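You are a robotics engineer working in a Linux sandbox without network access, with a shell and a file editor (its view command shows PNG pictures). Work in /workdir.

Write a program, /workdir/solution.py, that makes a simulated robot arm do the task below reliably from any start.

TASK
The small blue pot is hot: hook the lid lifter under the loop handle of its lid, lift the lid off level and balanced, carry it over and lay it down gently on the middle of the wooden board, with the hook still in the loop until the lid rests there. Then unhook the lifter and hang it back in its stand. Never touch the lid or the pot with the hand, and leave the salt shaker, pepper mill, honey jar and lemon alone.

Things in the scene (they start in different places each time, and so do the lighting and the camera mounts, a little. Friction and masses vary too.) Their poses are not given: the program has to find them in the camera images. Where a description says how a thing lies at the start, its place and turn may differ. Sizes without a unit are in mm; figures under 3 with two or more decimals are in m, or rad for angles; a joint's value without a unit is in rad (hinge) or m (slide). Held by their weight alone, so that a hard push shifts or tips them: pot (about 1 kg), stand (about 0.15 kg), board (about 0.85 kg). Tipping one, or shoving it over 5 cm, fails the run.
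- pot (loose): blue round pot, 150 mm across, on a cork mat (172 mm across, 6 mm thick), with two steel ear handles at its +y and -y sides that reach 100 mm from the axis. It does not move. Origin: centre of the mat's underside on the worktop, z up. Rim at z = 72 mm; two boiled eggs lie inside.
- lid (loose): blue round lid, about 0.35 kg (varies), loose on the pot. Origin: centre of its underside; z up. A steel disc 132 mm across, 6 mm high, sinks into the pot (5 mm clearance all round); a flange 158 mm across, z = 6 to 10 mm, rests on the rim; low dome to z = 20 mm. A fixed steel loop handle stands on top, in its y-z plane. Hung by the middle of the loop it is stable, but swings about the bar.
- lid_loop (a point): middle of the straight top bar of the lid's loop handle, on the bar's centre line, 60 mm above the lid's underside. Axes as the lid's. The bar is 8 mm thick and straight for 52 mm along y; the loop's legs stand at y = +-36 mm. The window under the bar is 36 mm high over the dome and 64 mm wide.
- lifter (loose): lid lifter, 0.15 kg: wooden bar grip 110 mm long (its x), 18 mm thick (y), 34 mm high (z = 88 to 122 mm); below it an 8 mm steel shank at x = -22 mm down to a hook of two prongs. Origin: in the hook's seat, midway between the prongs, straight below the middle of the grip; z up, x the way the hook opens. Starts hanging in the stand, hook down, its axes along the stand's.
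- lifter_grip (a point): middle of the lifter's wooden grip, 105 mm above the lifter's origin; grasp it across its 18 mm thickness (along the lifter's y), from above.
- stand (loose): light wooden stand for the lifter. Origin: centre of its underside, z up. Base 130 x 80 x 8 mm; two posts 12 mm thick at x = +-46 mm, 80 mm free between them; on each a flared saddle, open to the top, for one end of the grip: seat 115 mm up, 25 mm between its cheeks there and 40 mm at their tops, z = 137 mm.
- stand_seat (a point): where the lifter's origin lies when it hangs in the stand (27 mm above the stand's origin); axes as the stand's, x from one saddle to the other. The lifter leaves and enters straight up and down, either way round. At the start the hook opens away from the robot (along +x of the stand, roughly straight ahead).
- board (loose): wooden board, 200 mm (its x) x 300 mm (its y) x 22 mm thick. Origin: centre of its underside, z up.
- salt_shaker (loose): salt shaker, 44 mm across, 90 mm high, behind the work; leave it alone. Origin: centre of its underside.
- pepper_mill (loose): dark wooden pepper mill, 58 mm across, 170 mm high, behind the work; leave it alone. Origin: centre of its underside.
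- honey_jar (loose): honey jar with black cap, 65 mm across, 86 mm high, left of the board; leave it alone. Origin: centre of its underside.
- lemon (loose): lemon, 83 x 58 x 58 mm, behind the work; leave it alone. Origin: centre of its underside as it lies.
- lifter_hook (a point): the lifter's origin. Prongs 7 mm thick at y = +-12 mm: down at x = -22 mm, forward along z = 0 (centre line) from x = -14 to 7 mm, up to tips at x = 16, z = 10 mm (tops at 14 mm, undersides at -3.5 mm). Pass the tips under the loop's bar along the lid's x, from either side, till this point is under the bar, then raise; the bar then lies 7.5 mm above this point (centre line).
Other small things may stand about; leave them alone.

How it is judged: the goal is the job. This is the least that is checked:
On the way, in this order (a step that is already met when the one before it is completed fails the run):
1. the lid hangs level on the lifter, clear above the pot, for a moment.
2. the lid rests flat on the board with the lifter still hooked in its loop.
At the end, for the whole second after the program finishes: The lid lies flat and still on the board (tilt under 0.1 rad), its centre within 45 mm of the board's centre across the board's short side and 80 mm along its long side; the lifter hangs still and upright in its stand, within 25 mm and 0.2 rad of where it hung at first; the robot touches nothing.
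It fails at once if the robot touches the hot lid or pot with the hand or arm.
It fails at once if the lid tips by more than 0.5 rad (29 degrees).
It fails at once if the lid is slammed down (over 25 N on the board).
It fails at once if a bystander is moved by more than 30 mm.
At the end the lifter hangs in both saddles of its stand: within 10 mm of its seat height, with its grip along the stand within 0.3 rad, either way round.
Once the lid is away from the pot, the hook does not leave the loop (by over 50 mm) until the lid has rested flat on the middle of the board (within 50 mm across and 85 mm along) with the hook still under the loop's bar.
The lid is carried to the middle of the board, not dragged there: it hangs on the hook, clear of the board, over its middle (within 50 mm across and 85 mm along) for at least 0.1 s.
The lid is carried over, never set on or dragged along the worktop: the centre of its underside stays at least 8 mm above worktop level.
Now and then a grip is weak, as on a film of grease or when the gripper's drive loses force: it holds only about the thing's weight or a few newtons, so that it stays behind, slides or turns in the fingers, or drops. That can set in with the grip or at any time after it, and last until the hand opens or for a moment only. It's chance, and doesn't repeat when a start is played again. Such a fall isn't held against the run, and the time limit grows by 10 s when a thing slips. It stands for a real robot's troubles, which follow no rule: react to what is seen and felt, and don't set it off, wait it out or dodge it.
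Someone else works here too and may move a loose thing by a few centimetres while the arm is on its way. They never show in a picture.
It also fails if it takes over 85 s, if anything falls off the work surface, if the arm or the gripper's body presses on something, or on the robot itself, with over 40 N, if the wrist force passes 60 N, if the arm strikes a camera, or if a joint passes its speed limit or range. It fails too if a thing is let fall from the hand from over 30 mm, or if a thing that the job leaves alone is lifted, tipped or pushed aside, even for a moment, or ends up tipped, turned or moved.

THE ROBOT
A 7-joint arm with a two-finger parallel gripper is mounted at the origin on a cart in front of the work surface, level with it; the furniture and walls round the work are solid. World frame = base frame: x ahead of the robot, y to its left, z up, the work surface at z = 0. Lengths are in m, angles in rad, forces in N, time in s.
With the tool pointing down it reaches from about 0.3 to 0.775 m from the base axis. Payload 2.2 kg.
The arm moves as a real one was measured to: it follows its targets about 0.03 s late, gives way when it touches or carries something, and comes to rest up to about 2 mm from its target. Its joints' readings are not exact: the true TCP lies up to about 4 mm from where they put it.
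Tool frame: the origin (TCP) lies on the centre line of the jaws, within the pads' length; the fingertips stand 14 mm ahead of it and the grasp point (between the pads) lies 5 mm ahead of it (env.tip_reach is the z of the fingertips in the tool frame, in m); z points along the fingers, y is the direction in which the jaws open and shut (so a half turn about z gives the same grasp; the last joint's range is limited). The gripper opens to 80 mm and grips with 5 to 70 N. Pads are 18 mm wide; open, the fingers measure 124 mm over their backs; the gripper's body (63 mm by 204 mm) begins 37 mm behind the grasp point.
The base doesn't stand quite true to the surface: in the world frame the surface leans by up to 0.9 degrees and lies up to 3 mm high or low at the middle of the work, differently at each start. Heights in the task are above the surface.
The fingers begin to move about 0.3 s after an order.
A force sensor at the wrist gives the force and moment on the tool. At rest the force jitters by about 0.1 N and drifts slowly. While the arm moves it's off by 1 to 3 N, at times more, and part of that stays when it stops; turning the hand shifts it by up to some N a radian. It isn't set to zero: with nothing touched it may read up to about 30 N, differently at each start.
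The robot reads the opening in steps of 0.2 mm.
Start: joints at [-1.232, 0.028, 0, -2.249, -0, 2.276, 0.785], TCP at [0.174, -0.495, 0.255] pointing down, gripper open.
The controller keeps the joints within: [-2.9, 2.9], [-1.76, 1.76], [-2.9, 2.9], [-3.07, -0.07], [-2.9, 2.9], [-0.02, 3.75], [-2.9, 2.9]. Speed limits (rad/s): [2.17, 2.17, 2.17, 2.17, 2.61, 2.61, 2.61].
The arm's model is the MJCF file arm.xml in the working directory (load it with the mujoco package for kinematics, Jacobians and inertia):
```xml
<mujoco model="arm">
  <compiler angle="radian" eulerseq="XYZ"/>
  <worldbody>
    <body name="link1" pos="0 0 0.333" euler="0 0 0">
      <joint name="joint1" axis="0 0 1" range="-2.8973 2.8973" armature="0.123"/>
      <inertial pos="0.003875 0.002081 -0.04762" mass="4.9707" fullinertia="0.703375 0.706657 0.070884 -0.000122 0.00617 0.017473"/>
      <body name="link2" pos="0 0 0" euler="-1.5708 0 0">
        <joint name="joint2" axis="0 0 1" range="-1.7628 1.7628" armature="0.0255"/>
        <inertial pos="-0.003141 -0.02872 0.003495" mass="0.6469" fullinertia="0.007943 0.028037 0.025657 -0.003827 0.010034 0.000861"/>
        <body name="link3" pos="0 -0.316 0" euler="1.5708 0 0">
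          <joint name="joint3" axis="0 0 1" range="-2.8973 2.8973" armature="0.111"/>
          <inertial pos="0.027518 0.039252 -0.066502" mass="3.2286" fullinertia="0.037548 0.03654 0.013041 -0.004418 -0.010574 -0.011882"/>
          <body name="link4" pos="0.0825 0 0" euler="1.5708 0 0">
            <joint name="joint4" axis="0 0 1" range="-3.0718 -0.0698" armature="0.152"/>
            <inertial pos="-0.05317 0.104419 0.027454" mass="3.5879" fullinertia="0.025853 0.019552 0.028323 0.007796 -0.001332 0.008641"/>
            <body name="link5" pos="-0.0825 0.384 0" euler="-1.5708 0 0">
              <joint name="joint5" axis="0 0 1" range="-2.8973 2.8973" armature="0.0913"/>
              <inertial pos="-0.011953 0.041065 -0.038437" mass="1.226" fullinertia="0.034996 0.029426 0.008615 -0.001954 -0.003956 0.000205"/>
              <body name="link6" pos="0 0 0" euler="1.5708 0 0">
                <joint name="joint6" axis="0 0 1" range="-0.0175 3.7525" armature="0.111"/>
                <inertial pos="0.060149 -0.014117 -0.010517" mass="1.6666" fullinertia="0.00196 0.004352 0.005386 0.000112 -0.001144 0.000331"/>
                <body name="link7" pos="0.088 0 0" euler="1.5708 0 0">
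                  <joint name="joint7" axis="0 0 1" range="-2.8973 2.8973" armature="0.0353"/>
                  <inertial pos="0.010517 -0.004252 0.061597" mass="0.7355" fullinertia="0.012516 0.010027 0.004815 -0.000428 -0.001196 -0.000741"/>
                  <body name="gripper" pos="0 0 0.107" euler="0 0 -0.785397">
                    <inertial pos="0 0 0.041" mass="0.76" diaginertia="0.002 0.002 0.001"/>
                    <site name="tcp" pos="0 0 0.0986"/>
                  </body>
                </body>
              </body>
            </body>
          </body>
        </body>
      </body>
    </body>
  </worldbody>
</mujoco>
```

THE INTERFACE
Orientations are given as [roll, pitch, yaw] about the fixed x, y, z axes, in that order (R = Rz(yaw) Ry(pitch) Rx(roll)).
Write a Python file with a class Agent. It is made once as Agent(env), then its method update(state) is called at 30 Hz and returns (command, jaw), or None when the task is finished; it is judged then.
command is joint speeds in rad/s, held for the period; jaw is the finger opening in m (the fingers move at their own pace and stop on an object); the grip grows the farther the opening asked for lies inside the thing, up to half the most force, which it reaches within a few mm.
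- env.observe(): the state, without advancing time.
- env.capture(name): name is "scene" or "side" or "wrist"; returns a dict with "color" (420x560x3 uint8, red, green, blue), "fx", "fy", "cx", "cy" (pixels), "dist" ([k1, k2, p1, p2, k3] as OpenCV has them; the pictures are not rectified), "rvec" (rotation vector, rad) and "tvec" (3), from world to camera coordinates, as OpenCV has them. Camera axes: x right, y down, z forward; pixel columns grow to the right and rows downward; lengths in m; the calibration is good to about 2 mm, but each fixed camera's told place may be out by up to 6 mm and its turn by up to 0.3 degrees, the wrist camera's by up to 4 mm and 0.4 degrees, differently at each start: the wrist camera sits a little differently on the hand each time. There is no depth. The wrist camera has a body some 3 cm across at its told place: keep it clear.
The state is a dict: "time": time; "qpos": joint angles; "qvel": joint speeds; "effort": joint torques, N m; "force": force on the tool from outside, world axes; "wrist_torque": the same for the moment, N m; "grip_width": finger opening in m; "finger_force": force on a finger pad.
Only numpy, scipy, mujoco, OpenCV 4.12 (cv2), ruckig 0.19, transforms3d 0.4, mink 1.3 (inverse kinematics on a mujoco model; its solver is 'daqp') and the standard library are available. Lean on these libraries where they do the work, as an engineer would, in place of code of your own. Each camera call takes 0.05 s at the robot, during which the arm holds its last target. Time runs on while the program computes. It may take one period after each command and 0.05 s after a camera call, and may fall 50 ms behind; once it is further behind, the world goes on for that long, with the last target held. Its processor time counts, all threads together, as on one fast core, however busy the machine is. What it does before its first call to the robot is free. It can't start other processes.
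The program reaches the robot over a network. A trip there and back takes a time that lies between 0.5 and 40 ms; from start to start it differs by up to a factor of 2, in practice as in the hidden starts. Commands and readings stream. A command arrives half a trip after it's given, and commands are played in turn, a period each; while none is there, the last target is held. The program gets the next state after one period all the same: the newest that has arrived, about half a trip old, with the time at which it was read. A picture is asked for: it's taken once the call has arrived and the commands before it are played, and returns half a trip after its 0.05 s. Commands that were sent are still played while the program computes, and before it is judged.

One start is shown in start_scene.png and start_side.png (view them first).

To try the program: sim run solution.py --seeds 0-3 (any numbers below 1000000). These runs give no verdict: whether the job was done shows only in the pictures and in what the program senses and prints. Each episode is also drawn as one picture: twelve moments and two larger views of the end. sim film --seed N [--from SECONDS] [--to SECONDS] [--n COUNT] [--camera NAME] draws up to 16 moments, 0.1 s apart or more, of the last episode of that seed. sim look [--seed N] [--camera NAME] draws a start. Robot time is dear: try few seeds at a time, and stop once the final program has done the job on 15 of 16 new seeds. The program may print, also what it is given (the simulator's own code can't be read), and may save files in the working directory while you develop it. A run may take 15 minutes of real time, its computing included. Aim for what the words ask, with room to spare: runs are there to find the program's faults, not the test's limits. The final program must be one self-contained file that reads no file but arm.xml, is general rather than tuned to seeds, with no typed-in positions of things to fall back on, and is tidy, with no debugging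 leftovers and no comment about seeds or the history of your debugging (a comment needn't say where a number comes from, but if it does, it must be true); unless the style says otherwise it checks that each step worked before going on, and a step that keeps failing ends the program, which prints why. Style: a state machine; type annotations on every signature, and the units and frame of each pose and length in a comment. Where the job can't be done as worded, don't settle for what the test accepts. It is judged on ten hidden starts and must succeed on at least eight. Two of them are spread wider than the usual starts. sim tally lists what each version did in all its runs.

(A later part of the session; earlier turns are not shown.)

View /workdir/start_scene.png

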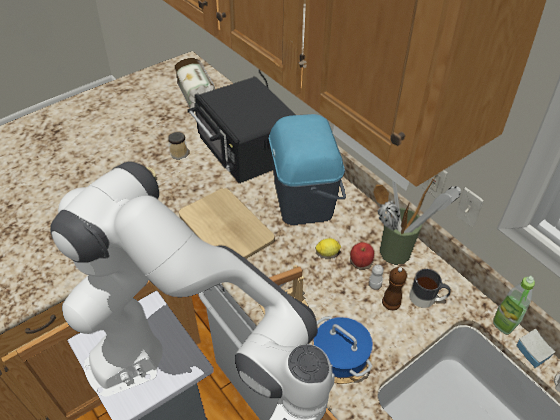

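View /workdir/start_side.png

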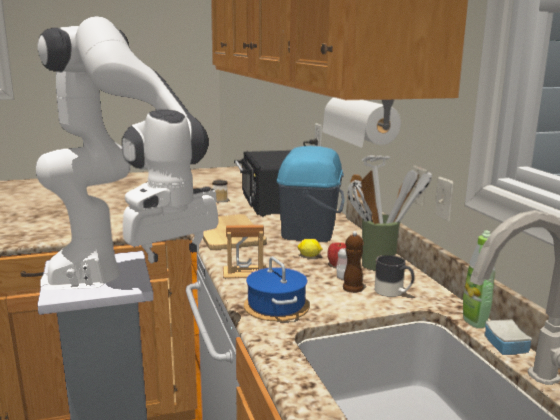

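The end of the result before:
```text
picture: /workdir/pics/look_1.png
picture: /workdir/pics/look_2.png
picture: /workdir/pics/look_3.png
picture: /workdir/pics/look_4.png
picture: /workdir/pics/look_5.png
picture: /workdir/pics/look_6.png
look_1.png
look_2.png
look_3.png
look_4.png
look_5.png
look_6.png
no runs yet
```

```bash
cd /workdir; python -c "
import cv2,numpy as np
I=[cv2.imread(f'pics/look_{i}.png') for i in range(1,7)]
print([i.shape for i in I])
cv2.imwrite('m.png',np.vstack([np.hstack(I[:3]),np.hstack(I[3:])]))"
```

View /workdir/m.png

```text
[(420, 560, 3), (420, 560, 3), (420, 560, 3), (420, 560, 3), (420, 560, 3), (420, 560, 3)]
```

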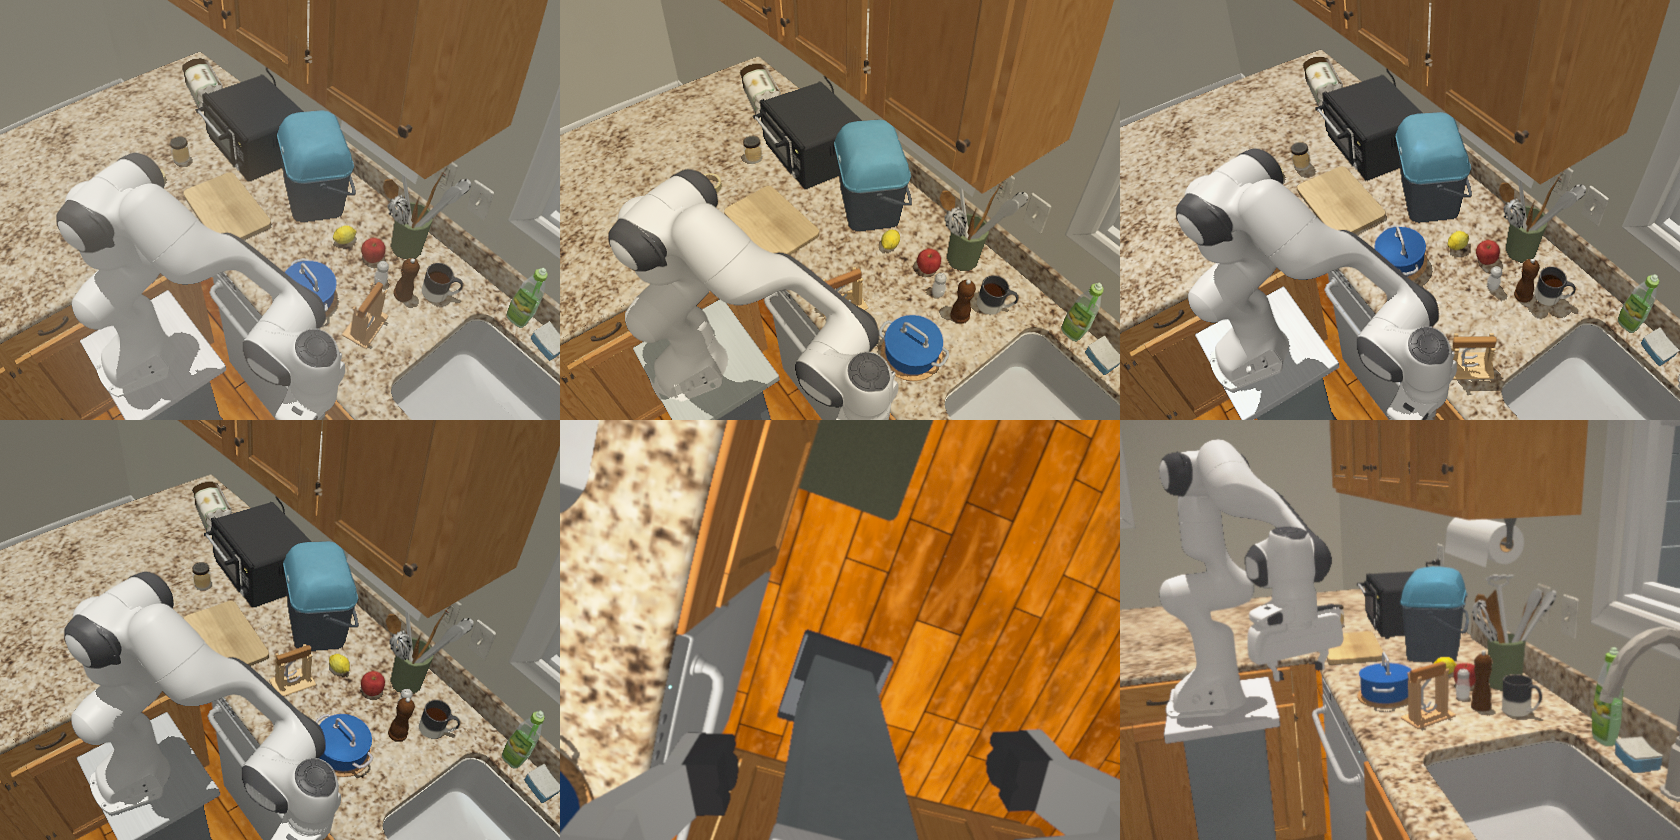

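```bash
cd /workdir; mkdir -p data; cat > probe.py <<'E'
import numpy as np, pickle, mujoco, cv2
class Agent:
    def __init__(s, env):
        s.env=env
    def update(s, st):
        print(st, s.env.tip_reach, [a for a in dir(s.env) if not a.startswith('_')])
        m=mujoco.MjModel.from_xml_path('arm.xml'); d=mujoco.MjData(m); d.qpos[:]=st['qpos']; mujoco.mj_kinematics(m,d)
        R=d.site_xmat[0].reshape(3,3); p=d.site_xpos[0]
        out={}
        for n in ('scene','side','wrist'):
            c=s.env.capture(n); out[n]=c
            print(n,{k:v for k,v in c.items() if k!='color'})
            Rc=cv2.Rodrigues(np.array(c['rvec']))[0]; pc=-Rc.T@np.array(c['tvec'])
            print(pc, Rc.T)
        print('tool',R,p); print(R.T@(pc-p), R.T@Rc.T)
        pickle.dump(out,open('data/probe.pkl','wb'))
        return None
E
sim run probe.py --seeds 0; for s in 4 5 6 7 8 9 10 11 12 13 14 15; do sim look --seed $s; done >/dev/null; python -c "
import cv2,numpy as np
I=[cv2.imread(f'pics/look_{i}.png')[100:,100:] for i in range(7,19)]
cv2.imwrite('m.png',np.vstack([np.hstack(I[i:i+4]) for i in (0,4,8)]))"
```

View /workdir/m.png

```text
seed 0: ran (1.47 s)
  peaks (forces smoothed over 0.04 s; joint_speed as a share of its limit): {'wrist_N': 0.06, 'joint_speed': 0.0}
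  printed:
    {'time': 0.0, 'qpos': array([-1.23210919e+00,  2.70427563e-02,  1.35904671e-04, -2.25027153e+00,
           -4.59653793e-06,  2.27614872e+00,  7.85417707e-01]), 'qvel': array([-8.23669332e-04, -5.79839442e-04, -8.09530170e-04, -3.09603924e-04,
            2.70018690e-04,  1.36520004e-05, -1.64778956e-04]), 'effort': array([ -0.09514855, -29.14190348,  -0.05274951,  21.647554  ,
             0.48965171,   2.50294374,  -0.06070601]), 'force': array([  4.0672607 ,   7.91930064, -13.27133642]), 'wrist_torque': array([ 0.26264906, -0.01416561,  0.07085192]), 'finger_force': 0.0, 'grip_width': 0.08052} 0.0136 ['Unreachable', 'capture', 'observe', 'tip_reach']
    scene {'fx': 538.3247289652853, 'fy': 538.3247289652853, 'cx': 283.6183294963673, 'cy': 212.11734149638428, 'dist': array([-0.1774269,  0.       ,  0.       ,  0.       ,  0.       ]), 'rvec': array([ 2.26079101, -0.78315884,  0.27700463]), 'tvec': array([-0.36968046,  0.39764307,  1.47078755])}
    [-0.12277856 -0.83076124  1.32391875] [[ 0.79264772 -0.45506493  0.40574068]
     [-0.60897115 -0.55886432  0.56287193]
     [-0.02938928 -0.69324352 -0.72010394]]
    side {'fx': 551.2591927860975, 'fy': 551.2591927860975, 'cx': 274.46245524940286, 'cy': 213.93376469725126, 'dist': array([-0.04016773,  0.        ,  0.        ,  0.        ,  0.        ]), 'rvec': array([ 1.84468549, -0.30669746,  0.19111235]), 'tvec': array([-0.5058987 ,  0.20109416,  1.60994986])}
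    [ 0.044318   -1.57075599  0.64735805] [[ 0.95180531 -0.11194478  0.28554337]
     [-0.30565559 -0.2693448   0.91325135]
     [-0.0253241  -0.95651542 -0.29058036]]
    wrist {'fx': 346.62179713926406, 'fy': 346.62179713926406, 'cx': 274.2943510745757, 'cy': 212.6522971226987, 'dist': array([-0.07939039,  0.        ,  0.        ,  0.        ,  0.        ]), 'rvec': array([-0.51216778,  3.00715622,  0.48459442]), 'tvec': array([0.00881603, 0.45730182, 0.5016451 ])}
    [ 0.20397656 -0.55550462  0.33265397] [[-9.43648479e-01 -3.14363361e-01 -1.03456395e-01]
     [-3.30949035e-01  8.95850521e-01  2.96520793e-01]
     [-5.33807837e-04  3.14050189e-01 -9.49406232e-01]]
    tool [[ 3.32360104e-01 -9.43152488e-01 -3.80314377e-04]
     [-9.43151845e-01 -3.32360322e-01  1.10179389e-03]
     [-1.16556105e-03 -7.49812502e-06 -9.99999321e-01]] [ 0.17430601 -0.49459772  0.25441436]
    [ 0.06721457 -0.0077414  -0.07831795] [[-1.49529180e-03 -9.49770956e-01 -3.12942320e-01]
     [ 9.99998743e-01 -1.25493563e-03 -9.69471005e-04]
     [ 5.28052934e-04 -3.12943376e-01  9.49771638e-01]]
1 run
```

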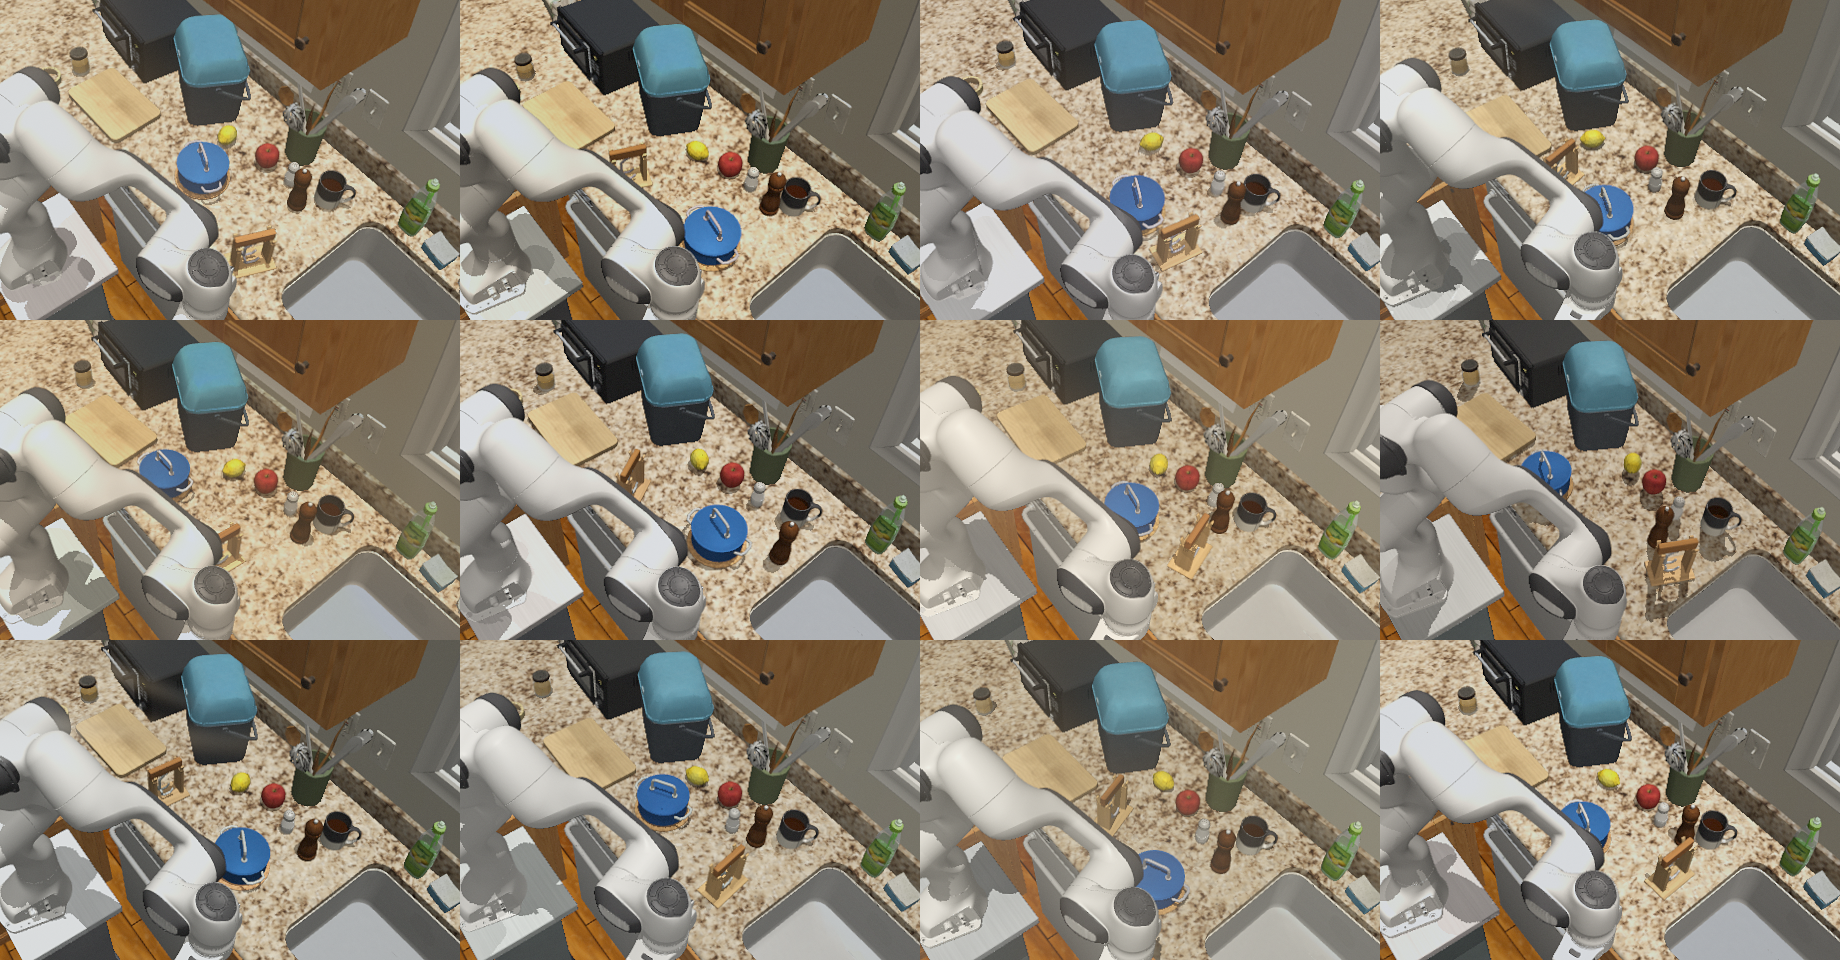

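```bash
cd /workdir; cat > u.py <<'E'
import numpy as np, cv2, pickle
def K(c): return np.array([[c['fx'],0,c['cx']],[0,c['fy'],c['cy']],[0,0,1]])
def proj(c,P): return cv2.projectPoints(np.asarray(P,float).reshape(-1,3),np.array(c['rvec']),np.array(c['tvec']),K(c),np.array(c['dist']))[0].reshape(-1,2)
def ray(c,uv):
    n=cv2.undistortPoints(np.array([[uv]],float),K(c),np.array(c['dist']))[0,0]
    R=cv2.Rodrigues(np.array(c['rvec']))[0]; d=R.T@np.r_[n,1]
    return -R.T@c['tvec'], d/np.linalg.norm(d)
def tri(*a):
    A=0;b=0
    for c,uv in a:
        o,d=ray(c,uv);M=np.eye(3)-np.outer(d,d);A=A+M;b=b+M@o
    return np.linalg.solve(A,b)
def ortho(c,z=0,x=(0.1,1.1),y=(-0.7,0.9),r=0.0015):
    X,Y=np.meshgrid(np.arange(x[1],x[0],-r),np.arange(y[1],y[0],-r),indexing='ij')
    uv=proj(c,np.c_[X.ravel(),Y.ravel(),np.full(X.size,z)]).astype('f4').reshape(*X.shape,2)
    im=cv2.remap(c['color'][...,::-1].copy(),uv,None,cv2.INTER_LINEAR)
    for gx in np.arange(x[0],x[1],.1):
        i=int((x[1]-gx)/r); cv2.line(im,(0,i),(2000,i),(0,0,255),1); cv2.putText(im,'%.1f'%gx,(0,i),0,.5,(255,255,0),1)
    for gy in np.arange(y[0],y[1],.1):
        i=int((y[1]-gy)/r); cv2.line(im,(i,0),(i,2000),(0,0,255),1); cv2.putText(im,'%.1f'%gy,(i,15),0,.5,(255,255,0),1)
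    return im
E
python -c "
from u import *
d=pickle.load(open('data/probe.pkl','rb'))
a=ortho(d['scene'])
b=np.hstack([cv2.resize(d[n]['color'][...,::-1],None,fx=1.5,fy=1.5) for n in ('scene','side')])
cv2.imwrite('m.png',a);cv2.imwrite('m2.png',b)"
```

View /workdir/m.png

View /workdir/m2.png

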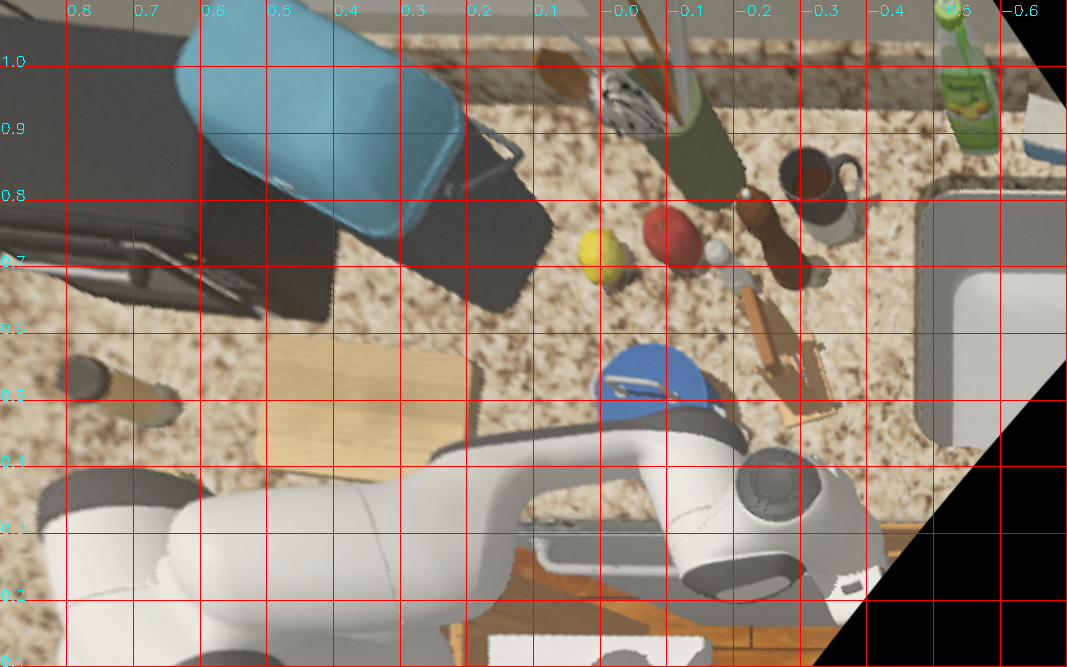

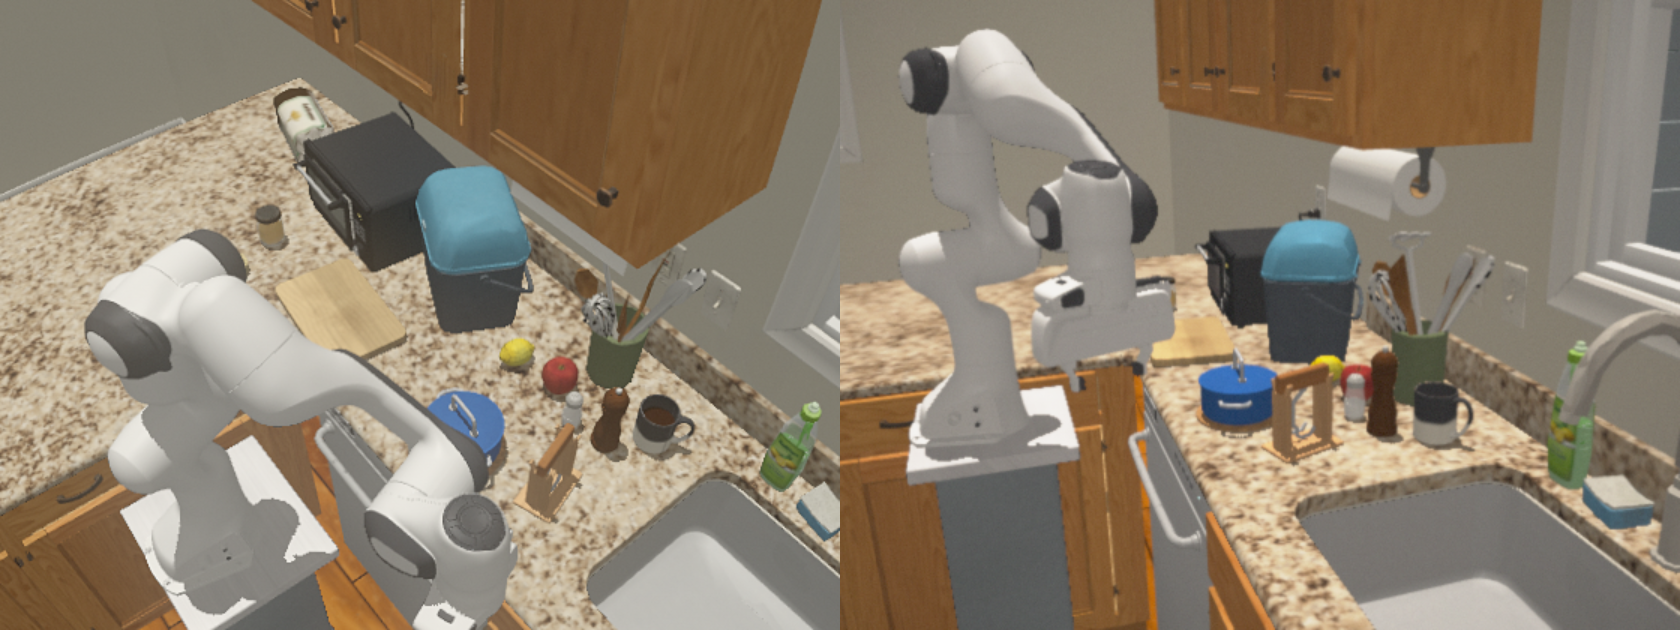

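```bash
cd /workdir; python -c "
from u import *
d=pickle.load(open('data/probe.pkl','rb'))
def t(a,b): print(tri((d['scene'],np.array(a)/1.5),(d['side'],(np.array(b)-[840,0])/1.5)))
t((637,267),(1353,147));t((607,196),(1330,73));t((440,270),(1264,275));t((527,262),(1357,280));t((480,190),(1310,226));t((617,392),(1383,353))
"
```

```text
[ 0.62102294 -0.3216427   0.52742149]
[ 0.59757757 -0.26999312  0.64118902]
[0.60856262 0.12836845 0.21039743]
[0.78766603 0.04837001 0.19415041]
[0.74977677 0.18367364 0.30528082]
[ 0.69547591 -0.28958226  0.15072549]
```

```bash
cd /workdir; cat > survey.py <<'E'
import numpy as np, pickle, mujoco, cv2, mink, time, os
from ruckig import Ruckig, InputParameter, OutputParameter, Result, Synchronization
from scipy.spatial.transform import Rotation as Ro
DT=1/30
def rot(p): return Ro.from_euler('xyz',[np.pi,-p[4],p[3]]).as_matrix()
class Agent:
    def __init__(s, env):
        s.env=env; s.m=mujoco.MjModel.from_xml_path('arm.xml'); s.cfg=mink.Configuration(s.m); s.d=mujoco.MjData(s.m)
        s.task=mink.FrameTask('tcp','site',1.0,0.5); s.post=mink.PostureTask(s.m,cost=[0,0,0.03,0,0,0,0],gain=0.1); s.post.set_target(np.zeros(7))
        s.g=None; s.out=[]; s.log=[]
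    def fk(s,q):
        s.d.qpos[:]=q; mujoco.mj_kinematics(s.m,s.d); return s.d.site_xpos[0].copy(), s.d.site_xmat[0].reshape(3,3).copy()
    def move(s,goal):
        i=InputParameter(5);o=OutputParameter(5);r=Ruckig(5,DT)
        i.current_position=list(s.p);i.target_position=list(goal);i.max_velocity=[.35,.35,.3,1.2,.8];i.max_acceleration=[.8,.8,.8,3,2];i.max_jerk=[4,4,4,15,10];i.synchronization=Synchronization.Phase
        while True:
            res=r.update(i,o);o.pass_to_input(i);s.p=np.array(o.new_position)
            q0=s.cfg.q.copy()
            s.task.set_target(mink.SE3.from_rotation_and_translation(mink.SO3.from_matrix(rot(s.p)),s.p[:3]))
            for _ in range(2):
                s.cfg.integrate_inplace(mink.solve_ik(s.cfg,[s.task,s.post],DT,'daqp',1e-6),DT)
            yield (s.cfg.q-q0)/DT
            if res==Result.Finished: break
        for _ in range(8): yield np.zeros(7)
    def snap(s,names):
        for n in names:
            c=s.env.capture(n); c['name']=n; c['tcp']=s.fk(s.st['qpos']); s.out.append(c)
            if n=='wrist':
                Rc=cv2.Rodrigues(np.array(c['rvec']))[0]; pc=-Rc.T@np.array(c['tvec']); p,R=c['tcp']
                print(np.round(R.T@(pc-p),4),np.round(Ro.from_matrix(R.T@Rc.T).as_rotvec(),4),'err',np.round(p-s.p[:3],4),s.st['force'].round(1),s.st['time'])
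    def run(s):
        s.cfg.update(s.st['qpos']); p,R=s.fk(s.st['qpos']); s.p=np.r_[p,np.arctan2(R[1,0],R[0,0]),0]
        s.snap(['scene','side','wrist'])
        yield from s.move([.40,-.30,.42,0,.32]); s.snap(['wrist'])
        yield from s.move([.40,-.05,.42,0,.32]); s.snap(['wrist'])
        yield from s.move([.40,.30,.42,0,.32]); s.snap(['wrist','scene','side'])
        pickle.dump((s.out,s.log),open('data/sv_%d.pkl'%(time.time()*1000),'wb'))
    def update(s, st):
        s.st=st
        if s.g is None: s.g=s.run()
        v=next(s.g,None)
        s.log.append((st,s.cfg.q.copy()))
        return None if v is None else (v,0.08)
E
sim run survey.py --seeds 0,2,11,14 || sim run survey.py --seeds 0-3; ls data
```

```text
seed 0: ran (7.24 s)
  peaks (forces smoothed over 0.04 s; joint_speed as a share of its limit): {'wrist_N': 1.88, 'joint_speed': 0.46}
  printed:
    [ 0.0672 -0.0077 -0.0783] [-0.2492 -0.2504  1.5577] err [0. 0. 0.] [  4.1   7.9 -13.3] 0.0
    [ 0.0672 -0.0078 -0.0783] [-0.2492 -0.2505  1.5577] err [-0.0005 -0.0001 -0.0005] [  2.5   7.1 -14. ] 2.075
    [ 0.0672 -0.0077 -0.0783] [-0.2492 -0.2504  1.5577] err [0.0004 0.0001 0.0002] [  2.2   7.1 -13.9] 3.775
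    [ 0.0672 -0.0078 -0.0783] [-0.2492 -0.2505  1.5577] err [ 0.0003  0.0002 -0.0003] [  2.4   7.  -14. ] 5.7667
seed 2: ran (7.27 s)
  peaks (forces smoothed over 0.04 s; joint_speed as a share of its limit): {'wrist_N': 1.86, 'joint_speed': 0.46}
  printed:
    [ 0.0672 -0.0077 -0.0783] [-0.2493 -0.2505  1.5578] err [0. 0. 0.] [ -0.3  -2.9 -11.4] 0.0
    [ 0.0672 -0.0078 -0.0783] [-0.2492 -0.2505  1.5577] err [-0.0005 -0.0001 -0.0005] [ -0.5  -2.5 -11.4] 2.0833
    [ 0.0672 -0.0078 -0.0783] [-0.2492 -0.2504  1.5577] err [0.0004 0.0001 0.0002] [ -0.5  -2.6 -11.2] 3.775
    [ 0.0672 -0.0077 -0.0783] [-0.2492 -0.2504  1.5577] err [ 0.0003  0.0002 -0.0003] [ -0.5  -2.6 -11.4] 5.775
seed 11: ran (7.23 s)
  peaks (forces smoothed over 0.04 s; joint_speed as a share of its limit): {'wrist_N': 1.88, 'joint_speed': 0.46}
  printed:
    [ 0.0672 -0.0077 -0.0783] [-0.2492 -0.2504  1.5577] err [0. 0. 0.] [-6.2  3.9 -4.7] 0.0
    [ 0.0672 -0.0078 -0.0783] [-0.2493 -0.2505  1.5577] err [-0.0005 -0.0001 -0.0005] [-5.9  4.2 -4.5] 2.075
    [ 0.0672 -0.0077 -0.0783] [-0.2492 -0.2504  1.5577] err [0.0004 0.0001 0.0002] [-6.   4.  -4.6] 3.7667
    [ 0.0672 -0.0078 -0.0783] [-0.2493 -0.2504  1.5577] err [ 0.0003  0.0002 -0.0003] [-5.9  3.9 -4.8] 5.7583
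seed 14: ran (7.26 s)
  peaks (forces smoothed over 0.04 s; joint_speed as a share of its limit): {'wrist_N': 1.86, 'joint_speed': 0.46}
  printed:
    [ 0.0672 -0.0078 -0.0783] [-0.2493 -0.2504  1.5577] err [0. 0. 0.] [ 5.1  3.9 -2.2] 0.0
    [ 0.0672 -0.0077 -0.0783] [-0.2493 -0.2504  1.5578] err [-0.0005 -0.     -0.0005] [ 5.2  3.9 -2.2] 2.075
    [ 0.0672 -0.0077 -0.0783] [-0.2492 -0.2504  1.5577] err [0.0004 0.0001 0.0002] [ 5.6  4.  -2. ] 3.775
    [ 0.0672 -0.0077 -0.0783] [-0.2493 -0.2504  1.5577] err [ 0.0002  0.0002 -0.0003] [ 5.7  3.9 -2.4] 5.775
seed 0 drawn, picture: /workdir/pics/film_5_0.png
seed 2 drawn, picture: /workdir/pics/film_5_2.png
seed 11 drawn, picture: /workdir/pics/film_5_11.png
seed 14 drawn, picture: /workdir/pics/film_5_14.png
4 run
probe.pkl
sv_1799216790650.pkl
sv_1799216792316.pkl
sv_1799216793350.pkl
sv_1799216794596.pkl
```

```bash
cd /workdir; python -c "
from u import *
import glob
rows=[]
for f in sorted(glob.glob('data/sv_*')):
    o,l=pickle.load(open(f,'rb'))
    rows.append(np.hstack([c['color'][...,::-1] for c in o[3:7]]))
cv2.imwrite('m.png',np.vstack(rows))"
```

View /workdir/m.png

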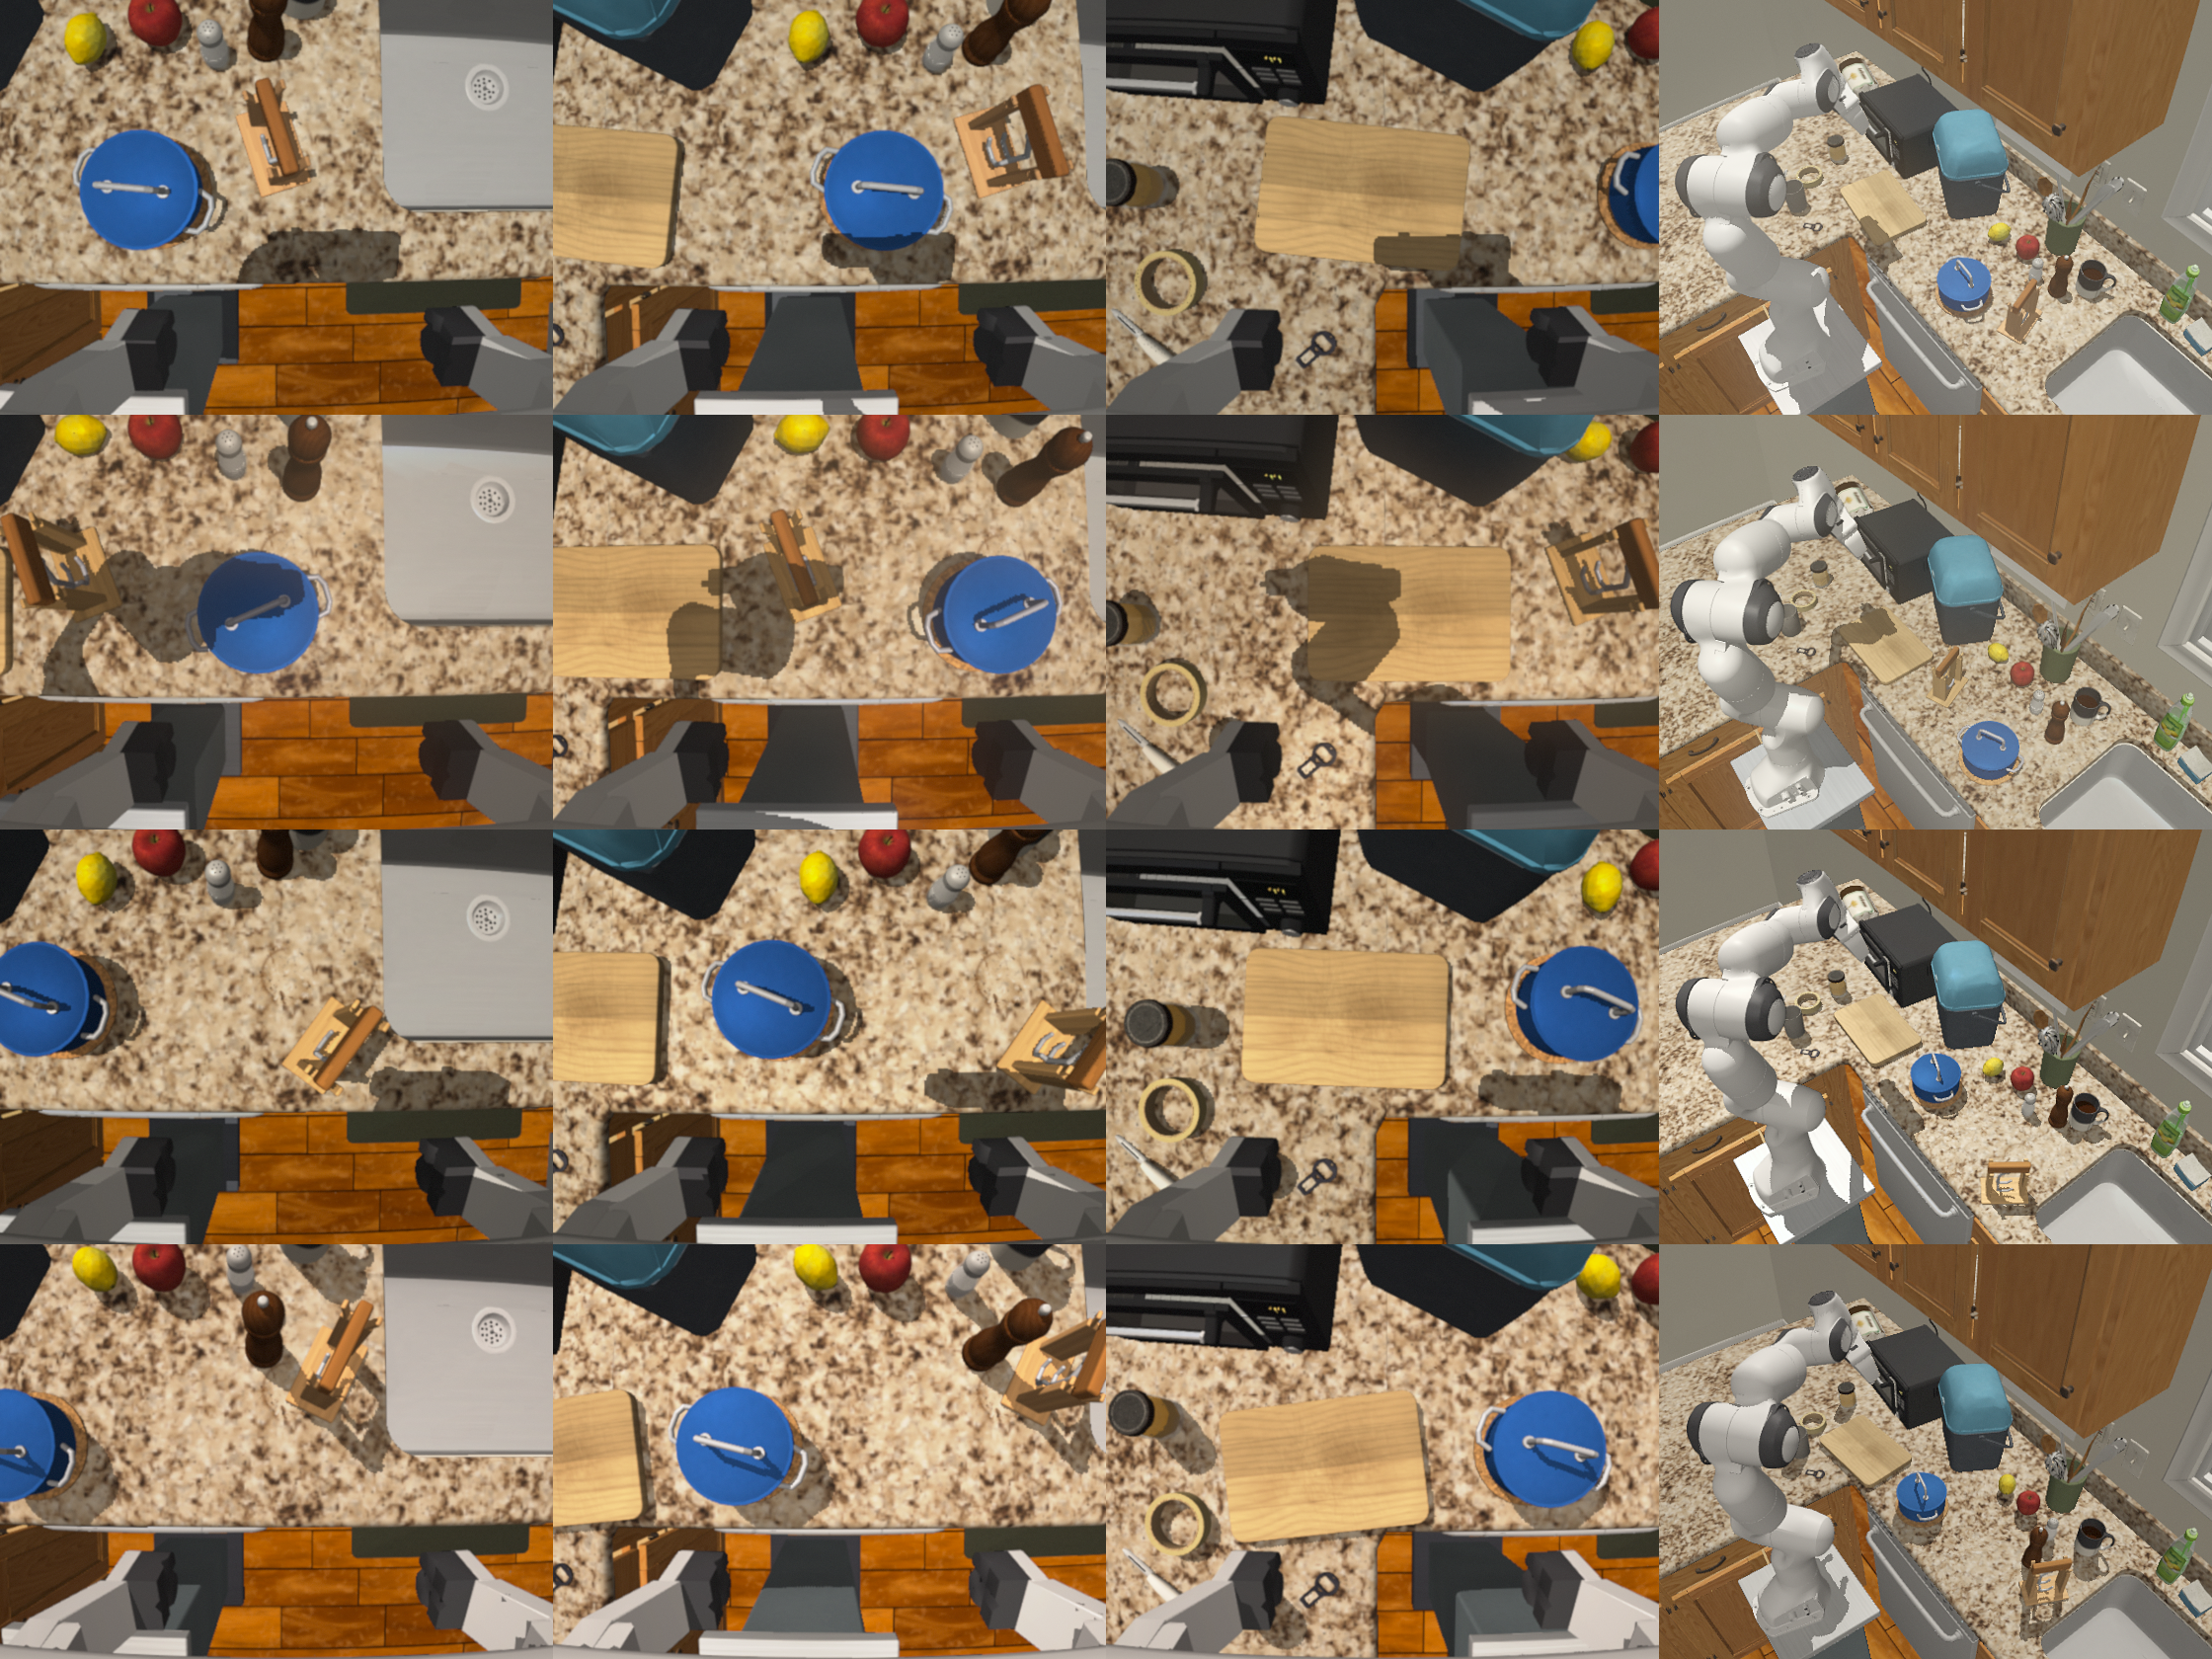

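```bash
cd /workdir; python -c "
from u import *
import glob
rows=[]
for f in sorted(glob.glob('data/sv_*')):
    o,l=pickle.load(open(f,'rb'))
    r=[]
    for c in (o[3],o[5]):
        L=np.log(cv2.GaussianBlur(c['color'].astype('f4'),(0,0),.7)+4)
        r+= [np.clip((L[...,0]-L[...,2])*170,0,255),np.clip((L[...,0]-L[...,1])*350,0,255)]
    rows.append(np.hstack(r)[:300])
cv2.imwrite('m.png',np.vstack(rows))
rows=[]
F=sorted(glob.glob('data/sv_*'))
for f,k,(x,y) in [(0,3,(280,140)),(0,4,(470,140)),(1,4,(240,150)),(2,3,(340,220)),(3,3,(340,120)),(1,3,(70,150))]:
    o,l=pickle.load(open(F[f],'rb')); rows.append(cv2.resize(o[k]['color'][y-70:y+70,x-70:x+70,::-1],None,fx=4,fy=4,interpolation=cv2.INTER_CUBIC))
cv2.imwrite('m2.png',np.vstack([np.hstack(rows[:3]),np.hstack(rows[3:])]))
"
```

View /workdir/m.png

View /workdir/m2.png

```text
[ WARN:0@0.049] global loadsave.cpp:1063 imwrite_ Unsupported depth image for selected encoder is fallbacked to CV_8U.
```

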